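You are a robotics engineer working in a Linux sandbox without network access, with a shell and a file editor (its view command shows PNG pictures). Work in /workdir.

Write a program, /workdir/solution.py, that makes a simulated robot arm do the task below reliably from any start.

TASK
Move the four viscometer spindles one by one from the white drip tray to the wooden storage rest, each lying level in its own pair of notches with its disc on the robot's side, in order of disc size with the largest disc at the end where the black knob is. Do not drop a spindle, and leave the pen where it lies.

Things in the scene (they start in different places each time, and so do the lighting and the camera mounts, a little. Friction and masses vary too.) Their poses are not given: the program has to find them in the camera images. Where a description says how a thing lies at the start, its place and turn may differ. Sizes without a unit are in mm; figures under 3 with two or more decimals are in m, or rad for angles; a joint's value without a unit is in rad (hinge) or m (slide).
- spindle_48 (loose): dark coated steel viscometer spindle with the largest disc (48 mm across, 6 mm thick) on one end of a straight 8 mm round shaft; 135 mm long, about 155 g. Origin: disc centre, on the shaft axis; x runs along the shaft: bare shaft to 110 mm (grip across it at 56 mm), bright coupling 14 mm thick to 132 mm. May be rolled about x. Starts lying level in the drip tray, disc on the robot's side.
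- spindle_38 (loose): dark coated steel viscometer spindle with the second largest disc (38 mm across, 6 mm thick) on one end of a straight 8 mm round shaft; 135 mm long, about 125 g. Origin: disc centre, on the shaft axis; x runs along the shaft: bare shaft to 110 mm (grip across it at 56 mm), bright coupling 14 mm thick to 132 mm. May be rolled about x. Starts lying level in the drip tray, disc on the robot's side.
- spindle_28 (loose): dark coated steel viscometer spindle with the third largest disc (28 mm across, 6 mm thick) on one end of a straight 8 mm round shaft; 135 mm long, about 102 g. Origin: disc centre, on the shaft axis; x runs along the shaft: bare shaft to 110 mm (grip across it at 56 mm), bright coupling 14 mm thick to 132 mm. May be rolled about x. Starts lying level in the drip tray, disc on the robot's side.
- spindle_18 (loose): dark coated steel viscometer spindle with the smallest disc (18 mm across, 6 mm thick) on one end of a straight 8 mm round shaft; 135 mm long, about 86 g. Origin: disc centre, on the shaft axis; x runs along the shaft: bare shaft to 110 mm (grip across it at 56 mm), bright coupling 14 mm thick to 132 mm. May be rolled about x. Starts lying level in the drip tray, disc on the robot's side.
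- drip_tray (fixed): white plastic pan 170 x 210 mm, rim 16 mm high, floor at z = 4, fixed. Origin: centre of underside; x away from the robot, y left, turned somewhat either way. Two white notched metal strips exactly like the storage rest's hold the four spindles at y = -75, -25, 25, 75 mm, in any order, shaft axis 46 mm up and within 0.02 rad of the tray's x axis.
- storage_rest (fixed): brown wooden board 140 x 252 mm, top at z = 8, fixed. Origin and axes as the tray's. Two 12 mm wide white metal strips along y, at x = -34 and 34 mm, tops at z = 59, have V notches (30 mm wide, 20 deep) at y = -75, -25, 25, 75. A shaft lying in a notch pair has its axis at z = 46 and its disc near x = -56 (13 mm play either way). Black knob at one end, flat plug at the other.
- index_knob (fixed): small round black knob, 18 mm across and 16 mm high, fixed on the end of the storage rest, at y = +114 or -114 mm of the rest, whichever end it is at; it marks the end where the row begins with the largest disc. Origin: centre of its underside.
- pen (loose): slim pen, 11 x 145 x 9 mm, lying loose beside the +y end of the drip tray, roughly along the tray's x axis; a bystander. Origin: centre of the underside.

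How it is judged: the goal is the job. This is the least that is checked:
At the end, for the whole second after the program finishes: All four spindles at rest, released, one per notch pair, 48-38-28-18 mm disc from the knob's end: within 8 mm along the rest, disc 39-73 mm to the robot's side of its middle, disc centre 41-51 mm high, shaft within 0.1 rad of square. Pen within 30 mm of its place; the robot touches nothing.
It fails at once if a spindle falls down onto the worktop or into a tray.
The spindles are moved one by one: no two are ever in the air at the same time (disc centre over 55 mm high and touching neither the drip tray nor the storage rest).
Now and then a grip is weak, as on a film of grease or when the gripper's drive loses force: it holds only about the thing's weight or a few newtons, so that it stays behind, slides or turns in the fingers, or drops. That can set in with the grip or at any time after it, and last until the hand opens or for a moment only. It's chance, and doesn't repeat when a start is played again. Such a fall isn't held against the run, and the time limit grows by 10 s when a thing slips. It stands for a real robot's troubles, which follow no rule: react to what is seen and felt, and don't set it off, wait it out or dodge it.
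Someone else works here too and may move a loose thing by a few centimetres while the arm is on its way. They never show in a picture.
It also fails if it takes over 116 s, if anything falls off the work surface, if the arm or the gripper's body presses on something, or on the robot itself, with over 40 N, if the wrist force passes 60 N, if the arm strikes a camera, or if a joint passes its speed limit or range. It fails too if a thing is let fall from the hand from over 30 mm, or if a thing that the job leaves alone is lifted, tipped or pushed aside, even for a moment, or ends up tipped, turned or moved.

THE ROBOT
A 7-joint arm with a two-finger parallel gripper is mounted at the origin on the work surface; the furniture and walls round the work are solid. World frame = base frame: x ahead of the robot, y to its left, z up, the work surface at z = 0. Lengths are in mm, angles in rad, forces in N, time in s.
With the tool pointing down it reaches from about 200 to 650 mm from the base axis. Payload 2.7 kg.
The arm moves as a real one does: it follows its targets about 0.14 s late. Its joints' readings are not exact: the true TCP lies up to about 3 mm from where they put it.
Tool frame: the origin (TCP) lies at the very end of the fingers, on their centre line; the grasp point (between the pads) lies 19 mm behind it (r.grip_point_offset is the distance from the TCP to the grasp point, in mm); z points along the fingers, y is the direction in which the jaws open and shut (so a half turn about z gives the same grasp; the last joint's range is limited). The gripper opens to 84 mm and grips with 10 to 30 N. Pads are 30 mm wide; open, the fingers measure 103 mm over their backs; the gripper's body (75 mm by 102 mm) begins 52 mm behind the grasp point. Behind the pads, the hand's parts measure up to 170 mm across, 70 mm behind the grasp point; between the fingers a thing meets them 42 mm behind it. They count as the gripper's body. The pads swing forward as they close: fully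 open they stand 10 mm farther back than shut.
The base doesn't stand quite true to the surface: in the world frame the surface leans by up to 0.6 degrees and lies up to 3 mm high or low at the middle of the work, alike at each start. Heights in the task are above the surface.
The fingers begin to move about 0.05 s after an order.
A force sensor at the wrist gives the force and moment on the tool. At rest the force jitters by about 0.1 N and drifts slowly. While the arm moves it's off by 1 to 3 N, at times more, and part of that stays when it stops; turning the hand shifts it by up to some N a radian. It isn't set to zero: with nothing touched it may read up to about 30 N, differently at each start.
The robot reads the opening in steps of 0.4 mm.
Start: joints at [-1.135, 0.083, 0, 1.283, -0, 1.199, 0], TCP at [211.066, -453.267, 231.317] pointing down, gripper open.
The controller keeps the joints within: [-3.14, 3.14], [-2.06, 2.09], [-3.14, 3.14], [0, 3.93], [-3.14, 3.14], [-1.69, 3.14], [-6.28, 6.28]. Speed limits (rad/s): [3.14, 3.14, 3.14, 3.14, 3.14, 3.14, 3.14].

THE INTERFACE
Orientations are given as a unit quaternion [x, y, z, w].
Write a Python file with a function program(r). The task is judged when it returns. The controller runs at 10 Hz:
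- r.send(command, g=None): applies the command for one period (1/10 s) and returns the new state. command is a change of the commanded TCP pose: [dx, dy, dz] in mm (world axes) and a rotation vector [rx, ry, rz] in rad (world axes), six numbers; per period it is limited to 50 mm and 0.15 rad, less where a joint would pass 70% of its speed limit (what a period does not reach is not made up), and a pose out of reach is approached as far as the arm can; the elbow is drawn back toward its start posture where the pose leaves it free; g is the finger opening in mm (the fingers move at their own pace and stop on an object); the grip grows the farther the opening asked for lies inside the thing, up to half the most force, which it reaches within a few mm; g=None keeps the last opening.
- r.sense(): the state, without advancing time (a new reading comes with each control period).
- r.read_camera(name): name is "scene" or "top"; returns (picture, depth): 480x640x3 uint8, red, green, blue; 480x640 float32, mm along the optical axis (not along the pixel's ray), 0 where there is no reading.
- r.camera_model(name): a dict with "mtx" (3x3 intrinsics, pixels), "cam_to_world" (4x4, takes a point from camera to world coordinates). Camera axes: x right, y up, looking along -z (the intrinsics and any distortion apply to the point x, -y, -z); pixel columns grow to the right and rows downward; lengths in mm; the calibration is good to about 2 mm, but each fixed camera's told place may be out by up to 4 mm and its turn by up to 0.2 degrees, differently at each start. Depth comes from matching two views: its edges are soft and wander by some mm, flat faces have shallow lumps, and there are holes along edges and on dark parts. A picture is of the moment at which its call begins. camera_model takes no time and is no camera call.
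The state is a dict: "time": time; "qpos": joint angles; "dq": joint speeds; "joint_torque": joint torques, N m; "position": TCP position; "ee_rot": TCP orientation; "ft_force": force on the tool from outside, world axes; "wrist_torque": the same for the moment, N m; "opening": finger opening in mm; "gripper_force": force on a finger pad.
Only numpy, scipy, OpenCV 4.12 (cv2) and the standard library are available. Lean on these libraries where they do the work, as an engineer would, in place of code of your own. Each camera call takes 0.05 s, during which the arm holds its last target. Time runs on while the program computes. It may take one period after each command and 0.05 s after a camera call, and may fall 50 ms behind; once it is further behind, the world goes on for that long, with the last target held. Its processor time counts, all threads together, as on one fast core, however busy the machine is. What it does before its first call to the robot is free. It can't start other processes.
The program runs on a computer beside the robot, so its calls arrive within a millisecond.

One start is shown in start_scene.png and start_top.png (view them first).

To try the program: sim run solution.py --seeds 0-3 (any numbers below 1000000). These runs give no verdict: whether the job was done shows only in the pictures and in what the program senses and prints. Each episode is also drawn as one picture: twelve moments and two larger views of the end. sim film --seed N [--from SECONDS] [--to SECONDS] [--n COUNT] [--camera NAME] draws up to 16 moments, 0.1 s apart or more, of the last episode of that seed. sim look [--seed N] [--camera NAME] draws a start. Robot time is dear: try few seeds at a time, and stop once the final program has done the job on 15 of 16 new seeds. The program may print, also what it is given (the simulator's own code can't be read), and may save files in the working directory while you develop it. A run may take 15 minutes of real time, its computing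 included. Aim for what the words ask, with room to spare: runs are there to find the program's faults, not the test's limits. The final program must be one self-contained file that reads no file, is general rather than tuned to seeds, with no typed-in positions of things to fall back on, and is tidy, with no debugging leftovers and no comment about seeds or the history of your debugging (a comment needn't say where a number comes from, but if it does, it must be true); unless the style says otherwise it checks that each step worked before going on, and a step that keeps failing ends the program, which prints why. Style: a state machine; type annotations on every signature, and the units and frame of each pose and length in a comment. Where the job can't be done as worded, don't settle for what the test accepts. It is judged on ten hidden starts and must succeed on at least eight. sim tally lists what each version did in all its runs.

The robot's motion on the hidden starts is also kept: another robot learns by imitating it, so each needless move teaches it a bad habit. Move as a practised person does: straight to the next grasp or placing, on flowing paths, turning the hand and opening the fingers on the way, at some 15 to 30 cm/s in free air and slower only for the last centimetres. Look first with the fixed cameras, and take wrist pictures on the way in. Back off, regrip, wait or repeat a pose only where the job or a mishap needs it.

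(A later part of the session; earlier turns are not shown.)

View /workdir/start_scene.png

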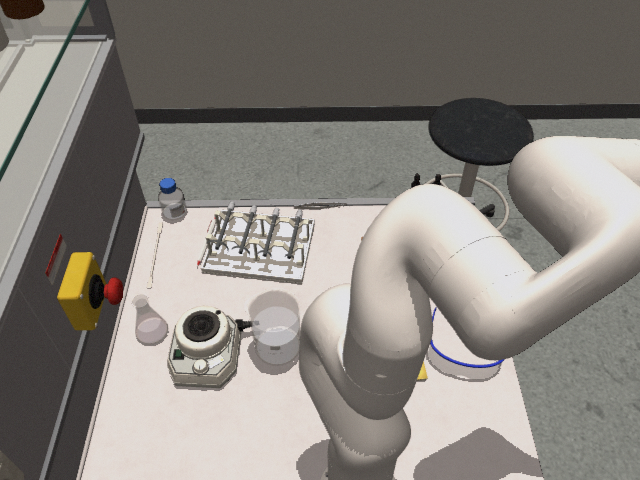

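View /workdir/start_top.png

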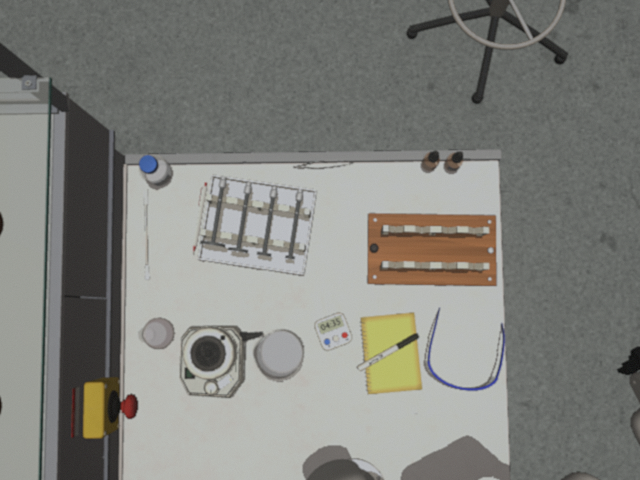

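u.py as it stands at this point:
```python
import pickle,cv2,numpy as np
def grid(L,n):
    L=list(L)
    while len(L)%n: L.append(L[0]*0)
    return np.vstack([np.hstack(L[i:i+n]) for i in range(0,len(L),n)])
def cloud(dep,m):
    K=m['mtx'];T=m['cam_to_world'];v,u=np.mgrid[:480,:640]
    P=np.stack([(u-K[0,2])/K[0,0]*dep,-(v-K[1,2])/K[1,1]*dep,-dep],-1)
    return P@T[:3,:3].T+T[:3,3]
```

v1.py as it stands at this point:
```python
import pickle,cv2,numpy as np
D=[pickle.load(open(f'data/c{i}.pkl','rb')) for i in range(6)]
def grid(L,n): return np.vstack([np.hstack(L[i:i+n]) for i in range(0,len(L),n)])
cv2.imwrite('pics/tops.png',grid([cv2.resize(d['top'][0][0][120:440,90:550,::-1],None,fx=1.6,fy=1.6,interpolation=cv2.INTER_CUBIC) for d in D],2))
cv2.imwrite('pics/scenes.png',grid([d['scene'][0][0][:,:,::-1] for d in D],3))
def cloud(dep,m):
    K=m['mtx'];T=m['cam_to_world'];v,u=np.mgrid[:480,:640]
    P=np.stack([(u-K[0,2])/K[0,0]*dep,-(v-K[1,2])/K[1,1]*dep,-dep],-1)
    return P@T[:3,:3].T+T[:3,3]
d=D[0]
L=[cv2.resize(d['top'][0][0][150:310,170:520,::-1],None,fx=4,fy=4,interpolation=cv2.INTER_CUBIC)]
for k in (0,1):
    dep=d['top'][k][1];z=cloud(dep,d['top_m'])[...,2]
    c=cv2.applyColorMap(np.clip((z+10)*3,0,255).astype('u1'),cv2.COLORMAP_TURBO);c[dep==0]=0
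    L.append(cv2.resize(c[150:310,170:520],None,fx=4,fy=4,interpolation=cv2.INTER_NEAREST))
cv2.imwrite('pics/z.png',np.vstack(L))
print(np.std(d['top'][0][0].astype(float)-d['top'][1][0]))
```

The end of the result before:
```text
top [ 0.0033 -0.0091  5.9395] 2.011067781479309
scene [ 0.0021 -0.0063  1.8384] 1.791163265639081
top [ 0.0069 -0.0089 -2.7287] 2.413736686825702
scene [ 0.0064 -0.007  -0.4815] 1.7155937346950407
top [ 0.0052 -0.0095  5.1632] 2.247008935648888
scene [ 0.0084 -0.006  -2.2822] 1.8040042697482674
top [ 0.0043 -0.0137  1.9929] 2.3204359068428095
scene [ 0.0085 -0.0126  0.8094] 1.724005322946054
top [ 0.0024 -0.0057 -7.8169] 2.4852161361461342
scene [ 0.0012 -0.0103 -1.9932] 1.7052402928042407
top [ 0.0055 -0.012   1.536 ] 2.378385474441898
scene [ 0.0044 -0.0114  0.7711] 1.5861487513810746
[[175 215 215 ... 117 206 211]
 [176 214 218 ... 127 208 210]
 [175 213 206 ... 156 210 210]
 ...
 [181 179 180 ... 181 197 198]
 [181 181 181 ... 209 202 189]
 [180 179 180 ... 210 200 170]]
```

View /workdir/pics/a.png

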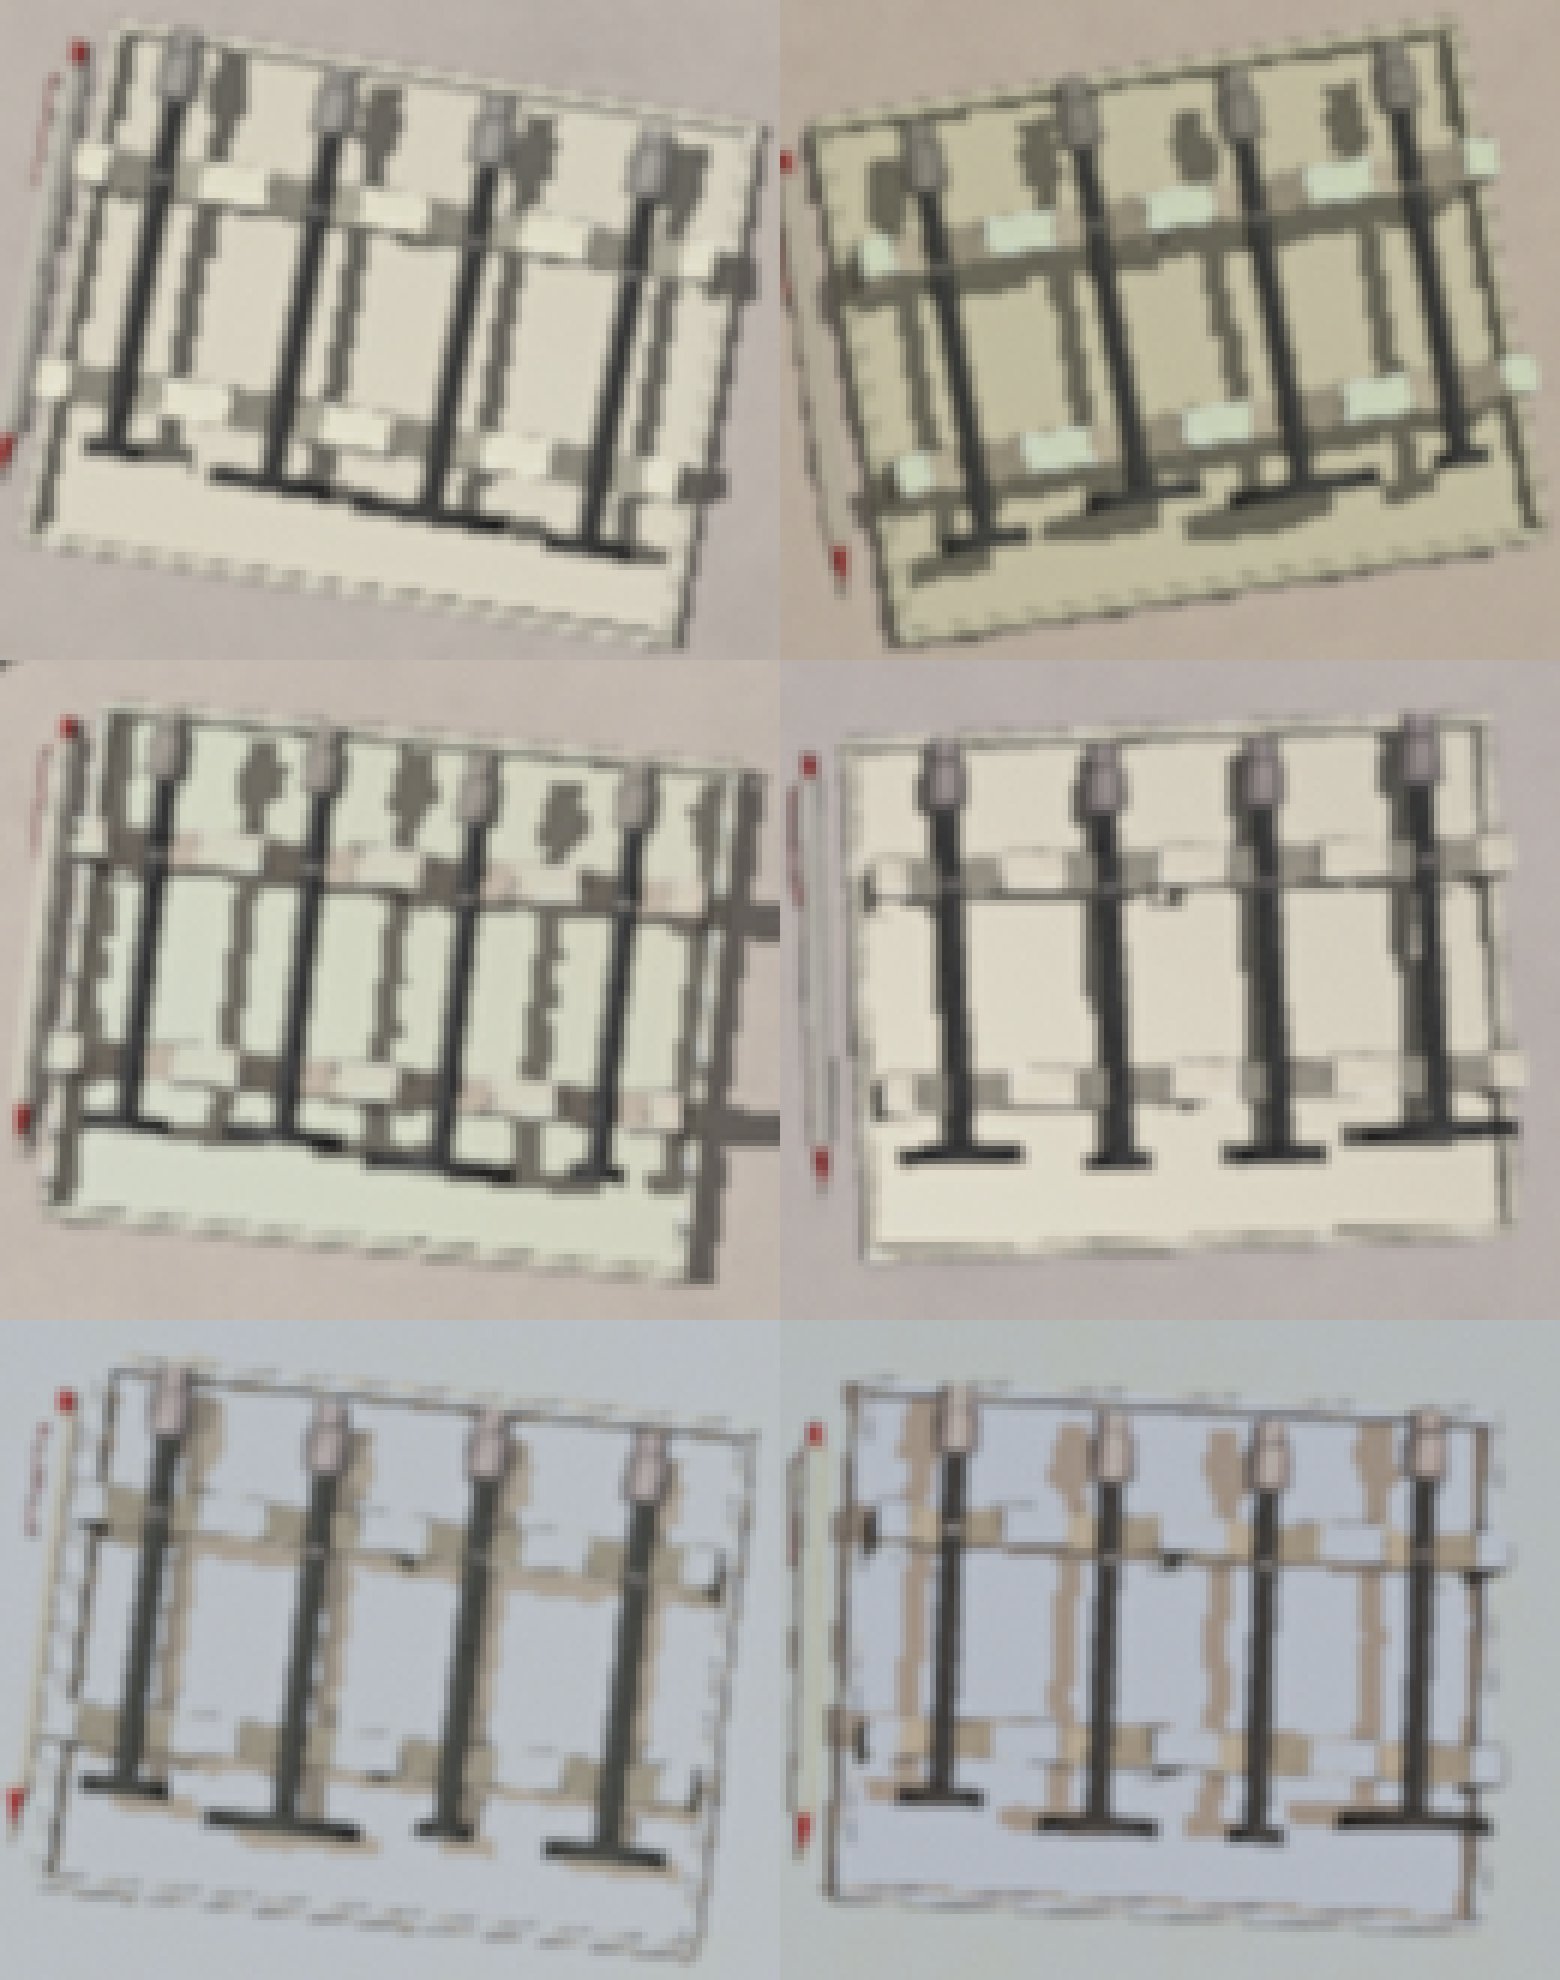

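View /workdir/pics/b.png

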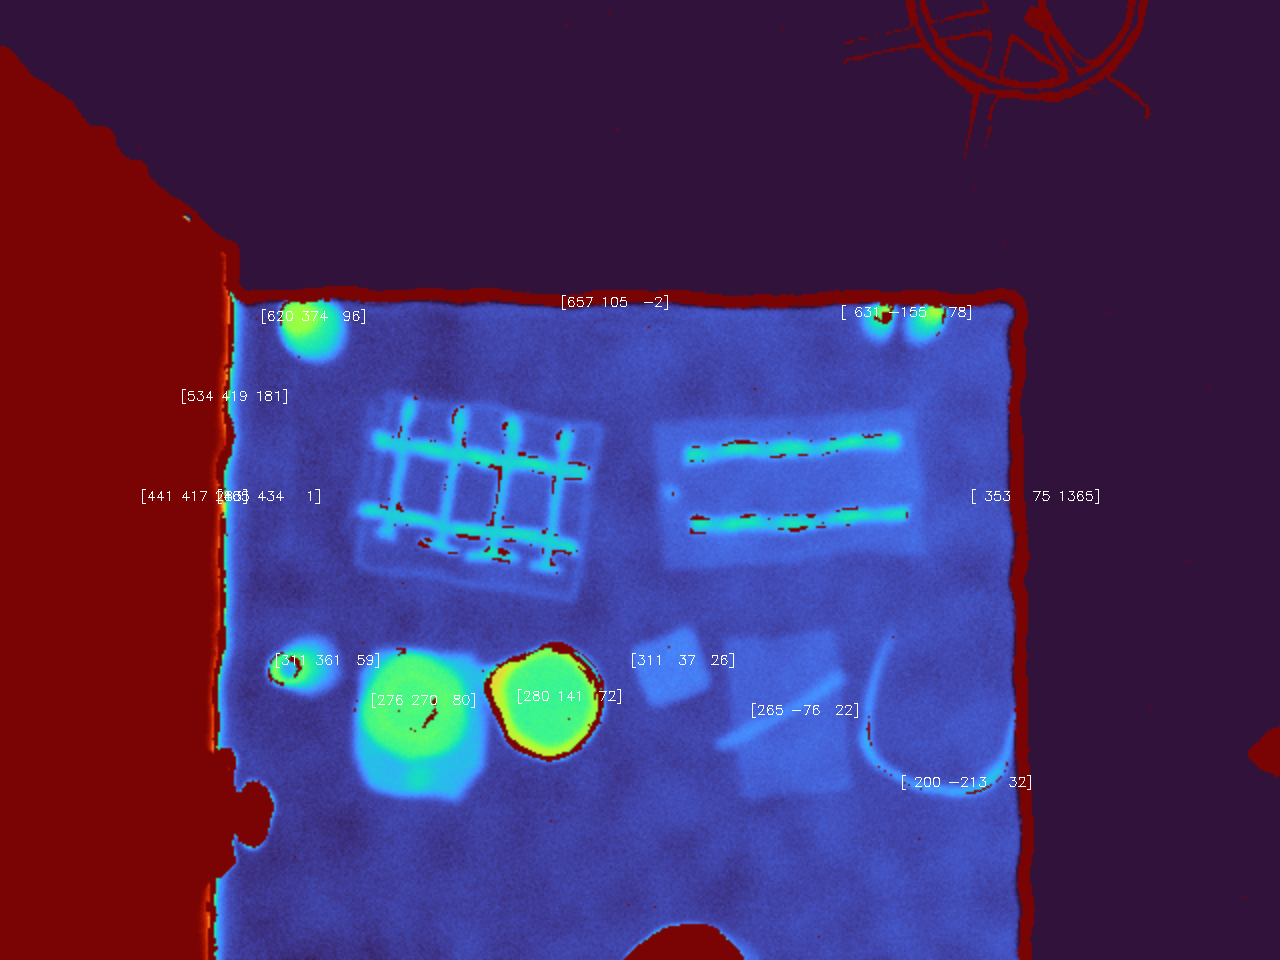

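```bash
cd /workdir; cat > p1_vision.py <<'E'
"""Move four viscometer spindles from the drip tray to the storage rest, sorted by disc size.

Units: mm, rad, s, N. Frames:
  world    the robot's base frame: x ahead, y left, z up.
  bench    world x and y, with the height above the (slightly leaning) work surface for z.
  rack     the tray's or the rest's own frame: x along the shafts, y along the strips.
  spindle  origin in the disc's centre, x along the shaft as seen from above.
"""
from dataclasses import dataclass, replace
from enum import Enum, auto
from typing import Any, Callable, Iterator, Optional

import cv2
import numpy as np
from numpy.typing import ArrayLike
from scipy import ndimage, optimize
from scipy.spatial.transform import Rotation

Array = np.ndarray

# Spindles (mm, spindle frame). A spindle's number is its index in DISC_RADII.
DISC_RADII = (24.0, 19.0, 14.0, 9.0)
SHAFT_RADIUS = 4.0
SHAFT_END = 110.0
COUPLING_RADIUS = 7.0
COUPLING_END = 132.0
GRIP_STATION = 56.0

# Tray and rest (mm, rack frame).
NOTCH_Y = (75.0, 25.0, -25.0, -75.0)
STRIP_X = 34.0
STRIP_HALF = (6.0, 100.0)
STRIP_TOP = 59.0
SEAT_HEIGHT = 46.0
BOARD_HALF = (70.0, 126.0)
BOARD_TOP = 8.0
TRAY_HALF = (85.0, 105.0)
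TRAY_FLOOR = 4.0
TRAY_RIM = 16.0
KNOB_Y = 114.0
KNOB_TOP = 24.0

# Part of the bench that is mapped: what the arm can reach ahead of it (mm, bench frame).
MAP_ORIGIN = np.array([150.0, -480.0])
MAP_STEP = 1.5  # mm per cell
MAP_CELLS = (370, 640)  # along x (columns), along y (rows)


class JobFailed(Exception):
    """A step cannot be made to work; the message says why."""


def wrap(angle: float) -> float:
    """The same angle within +-pi (rad)."""
    return float((angle + np.pi) % (2 * np.pi) - np.pi)


def lattice(xs: ArrayLike, ys: ArrayLike) -> Array:
    """All pairs (x, y), shaped len(xs) x len(ys) x 2."""
    return np.stack(np.meshgrid(xs, ys, indexing="ij"), axis=-1).astype(float)


@dataclass(frozen=True)
class Frame:
    """A frame in the plane of the bench."""

    xy: Array  # origin, mm, bench frame
    yaw: float  # rad about world z

    def axes(self) -> Array:
        """Rows: the frame's x and y directions in the bench frame."""
        c, s = np.cos(self.yaw), np.sin(self.yaw)
        return np.array([[c, s], [-s, c]])

    def to_bench(self, points: ArrayLike) -> Array:
        """Points (..., 2) in mm, from this frame to the bench frame."""
        return np.asarray(points, float) @ self.axes() + self.xy

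    def to_local(self, points: ArrayLike) -> Array:
        """Points (..., 2) in mm, from the bench frame to this frame."""
        return (np.asarray(points, float) - self.xy) @ self.axes().T


@dataclass(frozen=True)
class Spindle(Frame):
    """A spindle as seen; the frame is the spindle frame."""

    radius: float  # of the disc, mm
    height: float = SEAT_HEIGHT  # of the disc's centre, mm, bench frame
    slope: float = 0.0  # rise of the shaft per mm along x

    def axis_height(self, station: ArrayLike) -> Array:
        """Height of the axis (mm, bench frame) at x = station (mm, spindle frame)."""
        return self.height + self.slope * np.asarray(station, float)

    def notch_in(self, rack: Frame) -> Optional[int]:
        """Index in NOTCH_Y of the rack's notch pair that the shaft runs through, if any."""
        ends = rack.to_local(self.to_bench([[0, 0], [SHAFT_END, 0]]))  # mm, rack frame
        if ends[0, 0] > -STRIP_X or ends[1, 0] < STRIP_X:
            return None
        return next((i for i, y in enumerate(NOTCH_Y) if np.abs(ends[:, 1] - y).max() < 3.5), None)


# ---------------------------------------------------------------------------------------------
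# Seeing
# ---------------------------------------------------------------------------------------------

def pixel_rays(model: dict[str, Array]) -> Array:
    """For each pixel, its ray per mm of depth (world axes)."""
    rows, cols = np.mgrid[:480, :640]
    rays = np.dstack([cols, rows, np.ones_like(rows)]) @ np.linalg.inv(model["mtx"]).T
    return ((rays * [1, -1, -1]) @ model["cam_to_world"][:3, :3].T).astype(np.float32)


def fit_surface(depth: Array, rays: Array, eye: Array) -> Array:
    """The work surface z = a x + b y + c as (a, b, c), seen from `eye` (mm, world frame)."""
    points = (rays[::4, ::4] * depth[::4, ::4, None] + eye).reshape(-1, 3)
    points = points[(np.abs(points[:, 2]) < 20) & (points[:, 0] > 0)]
    design = np.column_stack([points[:, :2], np.ones(len(points))])
    error = points[:, 2] - np.median(points[:, 2])
    for band in (8.0, 6.0, 4.0, 4.0):  # mm
        near = np.abs(error) < band
        plane = np.linalg.lstsq(design[near], points[near, 2], rcond=None)[0]
        error = points[:, 2] - design @ plane
    return plane


def sample(layer: Array, points: Array) -> Array:
    """Values of a map layer at points (n x m x 2; mm, bench frame)."""
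    cells = ((points - MAP_ORIGIN) / MAP_STEP).astype(np.float32)
    return cv2.remap(layer, cells, None, cv2.INTER_LINEAR)


def disk(diameter: float) -> Array:
    """Round structuring element for the maps (diameter in mm)."""
    cells = int(diameter / MAP_STEP) | 1
    return cv2.getStructuringElement(cv2.MORPH_ELLIPSE, (cells, cells))


def boxes(mask: Array) -> Iterator[tuple[Frame, Array]]:
    """Each blob's enclosing box: its frame (x across it, away from the robot) and size (mm)."""
    for contour in cv2.findContours(mask, cv2.RETR_EXTERNAL, cv2.CHAIN_APPROX_SIMPLE)[0]:
        centre, size, degrees = cv2.minAreaRect(contour)
        yaw = np.radians(degrees + (90 if size[0] > size[1] else 0))
        frame = Frame(MAP_ORIGIN + MAP_STEP * np.array(centre), wrap(2 * yaw) / 2)
        yield frame, MAP_STEP * np.sort(size)


def best_frame(guess: Frame, score: Callable[[Frame], float]) -> Frame:
    """The frame near `guess` that scores highest."""
    def moved(step: Array) -> Frame:
        return Frame(guess.xy + step[:2], guess.yaw + step[2] / 100)

    simplex = np.vstack([np.zeros(3), 3 * np.eye(3)])
    options = {"initial_simplex": simplex, "xatol": 0.1, "fatol": np.inf}
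    return moved(optimize.minimize(lambda step: -score(moved(step)), np.zeros(3),
                                   method="Nelder-Mead", options=options).x)


@dataclass(frozen=True)
class View:
    """The top camera's picture as map layers, projected onto the plane at SEAT_HEIGHT."""

    colour: Array
    shade: Array  # brightness, raised on brown so that shaded wood does not pass for steel
    height: Array  # mm, bench frame
    hidden: Array  # 1 where the arm or something else tall is in the way


class Eyes:
    """Finds the work surface, the racks and the spindles with the fixed cameras."""

    def __init__(self, robot: Any) -> None:
        self.robot = robot
        top, scene = robot.camera_model("top"), robot.camera_model("scene")
        self.eye = top["cam_to_world"][:3, 3]  # mm, world frame
        rays = pixel_rays(top)
        picture, depth = self.expose(3)
        by_top = fit_surface(depth, rays, self.eye)
        by_scene = fit_surface(robot.read_camera("scene")[1], pixel_rays(scene),
                               scene["cam_to_world"][:3, 3])
        # The cameras tell the lean well, but the level no better than the nominal z = 0 does.
        middle = np.append(MAP_ORIGIN + MAP_STEP * np.array(MAP_CELLS) / 2, 1)
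        self.surface = (by_top + by_scene) / 2  # z = a x + b y + c, mm, world frame
        self.surface[2] += (0.1 * by_top + 0.3 * by_scene - self.surface) @ middle
        # Heights count from the surface as this camera sees it, which cancels its depth bias.
        normal = np.append(-by_top[:2], 1)
        self.height_per_depth = rays @ normal.astype(np.float32)
        self.eye_height = float(self.eye @ normal - by_top[2])  # mm, bench frame
        self.cell_to_pixel = self.homography(top)
        self.first_view = self.rectify(picture, depth)
        self.steel_shade = 0.0  # brightness of a shaft; find_tray measures it

    def to_world(self, xy: Array, height: float) -> Array:
        """A point in mm, from the bench frame to the world frame."""
        return np.append(xy, self.surface @ np.append(xy, 1) + height)

    def homography(self, model: dict[str, Array]) -> Array:
        """The mapping from map cells to the camera's pixels."""
        cells = lattice([0, MAP_CELLS[0]], [0, MAP_CELLS[1]]).reshape(-1, 2)
        corners = np.array([self.to_world(MAP_ORIGIN + MAP_STEP * c, SEAT_HEIGHT) for c in cells])
        seen = ((corners - self.eye) @ model["cam_to_world"][:3, :3] * [1, -1, -1]) @ model["mtx"].T
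        return cv2.getPerspectiveTransform(np.float32(cells), np.float32(seen[:, :2] / seen[:, 2:]))

    def apparent(self, xy: Array, height: float) -> Array:
        """Where points at `height` show in the maps (all mm, bench frame)."""
        scale = (self.eye[2] - SEAT_HEIGHT) / (self.eye[2] - height)
        return self.eye[:2] + (xy - self.eye[:2]) * scale

    def actual(self, xy: Array, height: float) -> Array:
        """Where points of the maps are if they lie at `height` (all mm, bench frame)."""
        scale = (self.eye[2] - height) / (self.eye[2] - SEAT_HEIGHT)
        return self.eye[:2] + (xy - self.eye[:2]) * scale

    def expose(self, count: int) -> tuple[Array, Array]:
        """Mean picture and depth (mm, 0 where unknown) of `count` top camera frames."""
        pictures, depths = zip(*(self.robot.read_camera("top") for _ in range(count)))
        readings = sum(np.float32(depth > 0) for depth in depths)
        return sum(map(np.float32, pictures)) / count, sum(depths) / np.maximum(readings, 1)

    def rectify(self, picture: Array, depth: Array) -> View:
        """Turn a top camera picture and its depth (mm) into map layers."""
        def warp(image: Array) -> Array:
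            return cv2.warpPerspective(image, self.cell_to_pixel, MAP_CELLS,
                                       flags=cv2.INTER_LINEAR | cv2.WARP_INVERSE_MAP)

        height = np.where(depth > 0, self.eye_height + depth * self.height_per_depth, -50)
        for _ in range(3):  # holes lie along edges: give them the height of the upper side
            height = np.where(height <= -50, cv2.dilate(height, None), height)
        height = warp(np.maximum(height, -50))
        colour = warp(picture)
        red, green, blue = cv2.split(colour)
        shade = np.maximum(np.maximum(red, green), blue) + 2 * np.maximum(red - 1.35 * blue, 0)
        return View(colour, shade, height, np.float32(cv2.dilate(np.uint8(height > 115), disk(14))))

    def look(self, frames: int) -> View:
        """Take a fresh view, averaged over some frames."""
        return self.rectify(*self.expose(frames))

    def find_rest(self, view: View) -> Frame:
        """The storage rest's frame, from the outline of its brown board."""
        red, green, _ = cv2.split(view.colour)
        brown = np.clip(((red - green) / (red + 10) - 0.1) / 0.15, 0, 1)
        mask = cv2.morphologyEx(np.uint8(brown > 0.7), cv2.MORPH_OPEN, disk(8))
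        half = np.array(BOARD_HALF)
        fits = [frame for frame, size in boxes(mask) if np.abs(size - 2 * half).max() < 25]
        if not fits:
            raise JobFailed("the storage rest is not to be seen")
        run = np.linspace(-0.9, 0.9, 30)
        outline = np.concatenate([lattice(run, [-1, 1]), lattice(run, [-1, 1])[..., ::-1]])

        def edge_contrast(frame: Frame) -> float:
            inner, outer = (sample(brown, self.apparent(frame.to_bench(outline * (half + grow)),
                                                        BOARD_TOP)) for grow in (-1.5, 1.5))
            return -float(np.mean((1 - inner) ** 2 + outer ** 2))

        return best_frame(fits[0], edge_contrast)

    def knob_is_left(self, view: View, rest: Frame) -> bool:
        """Whether the black knob stands at the rest's +y end."""
        spot = lattice([-3, 0, 3], [-3, 0, 3])  # mm
        left, right = (sample(view.colour, self.apparent(rest.to_bench(spot + [0, y]), KNOB_TOP))
                       .mean() for y in (KNOB_Y, -KNOB_Y))
        if min(left, right) > 0.7 * max(left, right):
            raise JobFailed("the black knob is not to be seen")
        return bool(left < right)

    def find_tray(self, view: View, rest: Frame) -> Frame:
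        """The loaded tray's frame, from the relief of its strips and shafts."""
        mask = cv2.morphologyEx(np.uint8(view.height > 28), cv2.MORPH_CLOSE, disk(8))
        strips = lattice(np.add.outer([-STRIP_X, STRIP_X], [-5, 0, 5]), np.arange(-90, 91, 4))
        shafts = lattice(np.arange(-20, 21, 4), np.add.outer(NOTCH_Y, [-3, 0, 3]))
        relief = np.minimum(view.height, STRIP_TOP)
        gaps = lattice([-10, 0, 10], [-50, 0, 50])

        def likeness(frame: Frame) -> float:
            on_strips, on_shafts, in_gaps = (sample(relief, frame.to_bench(part)).mean()
                                             for part in (strips, shafts, gaps))
            return float(0.75 * on_strips + 0.25 * on_shafts - in_gaps)  # mm

        fits = [best_frame(frame, likeness) for frame, size in boxes(mask)
                if 70 < size[0] < 175 < size[1] < 250 and np.linalg.norm(frame.xy - rest.xy) > 100]
        tray = max(fits, key=likeness, default=None)
        if tray is None or likeness(tray) < 20:
            raise JobFailed("the drip tray is not to be seen")
        between_strips = tray.to_bench(lattice(np.arange(-20, 21), np.arange(-90, 91)))
        self.steel_shade = float(np.percentile(sample(view.shade, between_strips), 6))
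        return tray

    def find_spindles(self, view: View) -> list[Spindle]:
        """All spindles in full view, as they show in the maps (that is, if at SEAT_HEIGHT)."""
        dark = np.clip((1.75 - view.shade / self.steel_shade) / 0.5, 0, 1)
        dark *= (view.height > -15) * (1 - view.hidden)
        mask = np.uint8(dark > 0.5)
        mask -= cv2.morphologyEx(mask, cv2.MORPH_OPEN, disk(26))
        lines = cv2.HoughLinesP(mask, 1, np.pi / 120, 40, minLineLength=45, maxLineGap=6)
        traced: list[tuple[float, Spindle]] = []
        for ends in [] if lines is None else MAP_ORIGIN + MAP_STEP * lines.reshape(-1, 2, 2):
            if not any(along_shaft(known, ends) for _, known in traced):
                traced += trace_spindle(dark, view, ends)
        found: list[Spindle] = []
        for _, spindle in sorted(traced, key=lambda pair: -pair[0]):
            if not any(along_shaft(known, spindle.to_bench([[30, 0], [80, 0]])) for known in found):
                found.append(spindle)
        return found

    def with_height(self, view: View, seen: Spindle) -> Spindle:
        """The true pose of a spindle that lies in no notch pair, with its height from depth."""
        stations = np.arange(16.0, 106.0, 3.0)  # mm, spindle frame
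        across = sample(view.height, seen.to_bench(lattice(stations, np.arange(-15, 16, 1.5))))
        ground = np.minimum(across[:, 0], across[:, -1])
        crest = across[:, 7:14].max(axis=1)
        return stations, ground, crest


def along_shaft(spindle: Spindle, points: Array) -> bool:
    """Whether all the points (mm, bench frame) lie on the spindle's shaft."""
    x, y = spindle.to_local(points).T
    return bool(np.all((np.abs(y) < 6) & (x > -25) & (x < COUPLING_END + 15)))


def trace_spindle(dark: Array, view: View, ends: Array) -> list[tuple[float, Spindle]]:
    """The spindle, if any, on a dark line between `ends` (mm, bench frame), with a score."""
    line = Frame(ends.mean(axis=0), float(np.arctan2(*(ends[1] - ends[0])[::-1])))
    reach = np.linalg.norm(ends[1] - ends[0]) / 2  # mm
    band = lattice(np.arange(-reach, reach, 1.5), np.arange(-7.0, 7.5))
    for _ in range(3):  # centre the line on the shaft
        weight = sample(dark, line.to_bench(band))
        width = weight.sum(axis=1)  # mm
        plain = (width > 3) & (width < 11)
        if plain.sum() < 15:
            return []
        centres = (weight * band[..., 1]).sum(axis=1)[plain] / width[plain]
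        dx, dy, x, y = cv2.fitLine(np.float32(np.column_stack([band[plain, 0, 0], centres])),
                                   cv2.DIST_HUBER, 0.5, 0.01, 0.001).ravel()
        line = Frame(line.to_bench([0, y - x * dy / dx]), line.yaw + float(np.arctan(dy / dx)))

    # Slide the pattern "clear, disc, dark shaft, bright coupling" along the line, both ways round.
    xs, ys = np.arange(-120.0, 160.0), np.arange(-30.0, 31.0)  # mm, one sample each
    at = np.arange(20, 120)  # trial rows for the disc's centre
    trials = []
    for frame in (line, Frame(line.xy, line.yaw + np.pi)):
        patch = sample(dark, frame.to_bench(lattice(xs, ys)))
        folded = np.minimum(patch[:, 30:], patch[:, 30::-1])  # shadows fall to one side only
        core, wings = patch[:, 29:32].mean(axis=1), folded[:, 5:9].mean(axis=1)
        shaft = ndimage.uniform_filter1d(core, 111)[at + 54]
        disc = ndimage.gaussian_filter1d(wings, 2)[at]
        ends_dark = (ndimage.uniform_filter1d(core, 13)[at + 117]
                     + 0.5 * ndimage.uniform_filter1d(core, 9)[at - 9])
        score = shaft + 0.6 * disc - 0.4 * ends_dark
        best = int(np.argmax(score))
        row = at[best]
        profile = np.minimum.accumulate(folded[row - 2:row + 3].max(axis=0))
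        radius = float(np.clip(2 * profile, 0, 1).sum())
        if shaft[best] > 0.75 and disc[best] > 0.15 and 6 < radius < 29:
            spindle = Spindle(frame.to_bench([xs[row], 0]), wrap(frame.yaw), radius)
            trials.append((float(score[best]), spindle))
    if not trials:
        return []
    score, spindle = max(trials, key=lambda pair: pair[0])
    return [(score, spindle)] if score > 0.9 and in_full_view(view, spindle) else []


def in_full_view(view: View, spindle: Spindle) -> bool:
    """Whether nothing hides the spindle's shaft or disc from the top camera."""
    shaft = lattice(np.linspace(-6, SHAFT_END + 6, 15), [0])[:, 0]
    disc = lattice([0], np.linspace(-1, 1, 15) * (spindle.radius + 3))[0]
    return not sample(view.hidden, spindle.to_bench(np.stack([shaft, disc]))).any()
E
cat > t1.py <<'E'
from u import *
from p1_vision import *
import time
cv2.setNumThreads(1)
np.set_printoptions(linewidth=200,precision=1,suppress=True)
class R:
    def __init__(s,d): s.d=d;s.i=0
    def camera_model(s,n): return s.d[n+'_m']
    def read_camera(s,n): s.i+=1; return s.d[n][s.i%len(s.d[n])]
for i in range(6):
    r=R(pickle.load(open(f'data/c{i}.pkl','rb')))
    t=time.process_time();e=Eyes(r);v=e.first_view;t1=time.process_time()
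    rest=e.find_rest(v);tray=e.find_tray(v,rest);t2=time.process_time();S=e.find_spindles(v);t3=time.process_time();e.look(1);t4=time.process_time()
    print(i,rest,tray,e.knob_is_left(v,rest),e.steel_shade,'ms',1000*np.diff([t,t1,t2,t3,t4]))
    for s in S:
        st,g,c=e.with_height(v,s)
        print('   ',tray.to_local(s.xy),round(s.yaw-tray.yaw,3),round(s.radius,1),s.notch_in(tray),g[9:18].mean().round(1),c[9:18].mean().round(1))
    # fixed landmark: red timer button
    c=v.colour;m=np.clip(c[...,0]-1.6*c[...,1],0,None);xy=MAP_ORIGIN+MAP_STEP*np.dstack(np.mgrid[:640,:370][::-1]);m*=np.linalg.norm(xy-[305,15],axis=-1)<25
    print('   landmark',(xy*m[...,None]).sum((0,1))/m.sum())
    p=sample(v.height,rest.to_bench(lattice(np.arange(-50,51),np.arange(-90,90)))).mean(1)-25;p=np.clip(p,0,None);print('   rest strips x by depth',(p*np.arange(-50,51)).sum()/p.sum())
    p=sample(v.colour,e.apparent(rest.to_bench(lattice([-34,34],np.arange(-115,116))),59))[...,2].mean(0)>105;print('   strip ends',np.arange(-115,116)[p][[0,-1]])
E
OPENBLAS_NUM_THREADS=1 python3 t1.py
```

```text
0 Frame(xy=array([477.7, -77.9]), yaw=np.float64(0.0716320110185018)) Frame(xy=array([469.6, 219.1]), yaw=np.float64(-0.14907092092204716)) True 72.96701049804688 ms [53.7 18.  35.9  8.4]
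    [-59.4 -75.2] -0.01 21.5 3 3.1 37.9
    [-54.3  24.5] -0.009 18.7 1 1.6 34.1
    [-51.   74.2] -0.008 8.7 0 3.7 35.9
    [-152.3  -10.3] -2.698 11.0 None 22.4 44.4
   landmark [301.9  15.4]
   rest strips x by depth 2.624424755414575
   strip ends [-115  101]
1 Frame(xy=array([496.1, 217.7]), yaw=np.float64(-0.028562623107046076)) Frame(xy=array([ 485.4, -133.4]), yaw=np.float64(0.15041868644769485)) False 67.5107650756836 ms [32.5 12.6 23.3  6.3]
    [-58.3 -23.6] -0.008 24.1 2 3.1 37.4
    [-56.3  76.1] -0.009 13.2 0 2.6 36.2
    [-50.8  26.1] -0.007 18.4 1 2.0 37.1
    [-56.3 -73.6] -0.006 8.7 3 1.8 33.3
   landmark [296.7  19.4]
   rest strips x by depth 3.1228757999604446
   strip ends [-100  115]
2 Frame(xy=array([ 515.2, -112.6]), yaw=np.float64(-0.1426497546231938)) Frame(xy=array([498.1, 194.8]), yaw=np.float64(-0.1307787375608049)) False 76.88929748535156 ms [31.7 12.2 52.9  6.5]
    [-53.7  24.6] -0.001 28.5 1 2.2 36.6
    [-54.6  74.7] -0.002 19.2 0 4.2 37.9
    [-55.5 -75.4] 0.001 9.0 3 2.6 37.0
    [ -36.6 -110.5] 0.001 11.1 None -2.1 9.3
   landmark [302.   15.6]
   rest strips x by depth 3.7587013734936776
   strip ends [-100  101]
3 Frame(xy=array([483.1, 167.1]), yaw=np.float64(-0.10651542552037015)) Frame(xy=array([ 485.3, -150.2]), yaw=np.float64(0.026334508910655034)) True 60.772857666015625 ms [24.8 13.9 22.4  6.4]
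    [-54.  75.] 0.004 18.4 0 1.4 35.1
    [-57.7 -23.9] 0.004 15.0 2 4.5 38.5
    [-52.  -73.7] 0.005 26.5 3 3.1 35.6
    [-57.8  25.6] 0.002 9.1 1 1.7 37.7
   landmark [299.1  10.8]
   rest strips x by depth -1.7032450298756123
   strip ends [-100  101]
4 Frame(xy=array([ 456.3, -139. ]), yaw=np.float64(-0.1079432546588282)) Frame(xy=array([476.9, 195.1]), yaw=np.float64(-0.1373962470102258)) False 76.86315155029297 ms [29.3 12.3 25.3  6.6]
    [-56.8 -76.6] 0.002 19.1 3 3.4 38.8
    [-52.4  73.7] -0.002 14.3 0 3.5 37.4
    [-59.3  23.7] -0.008 24.5 1 1.4 34.9
    [-177.  -15.] 3.205 17.7 None 12.7 28.5
    [-54.7 -26.6] -0.003 9.5 2 2.6 38.0
   landmark [295.1  16.2]
   rest strips x by depth 1.632143175055339
   strip ends [-115  100]
5 Frame(xy=array([498.8, 189.2]), yaw=np.float64(-0.14752195958081016)) Frame(xy=array([ 458.2, -155. ]), yaw=np.float64(-0.04589581872006599)) True 72.64128875732422 ms [23.7  8.6 28.5  6.8]
    [-58.6  25.4] -0.025 19.2 1 2.1 37.0
    [-54.1 -74.4] -0.023 24.9 3 2.9 31.6
    [-51.2  74.9] -0.024 13.8 0 2.3 35.7
    [-60.3 -24.5] -0.023 9.2 2 3.5 37.8
   landmark [298.   15.1]
   rest strips x by depth -0.6508203918241848
   strip ends [-100  115]
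```

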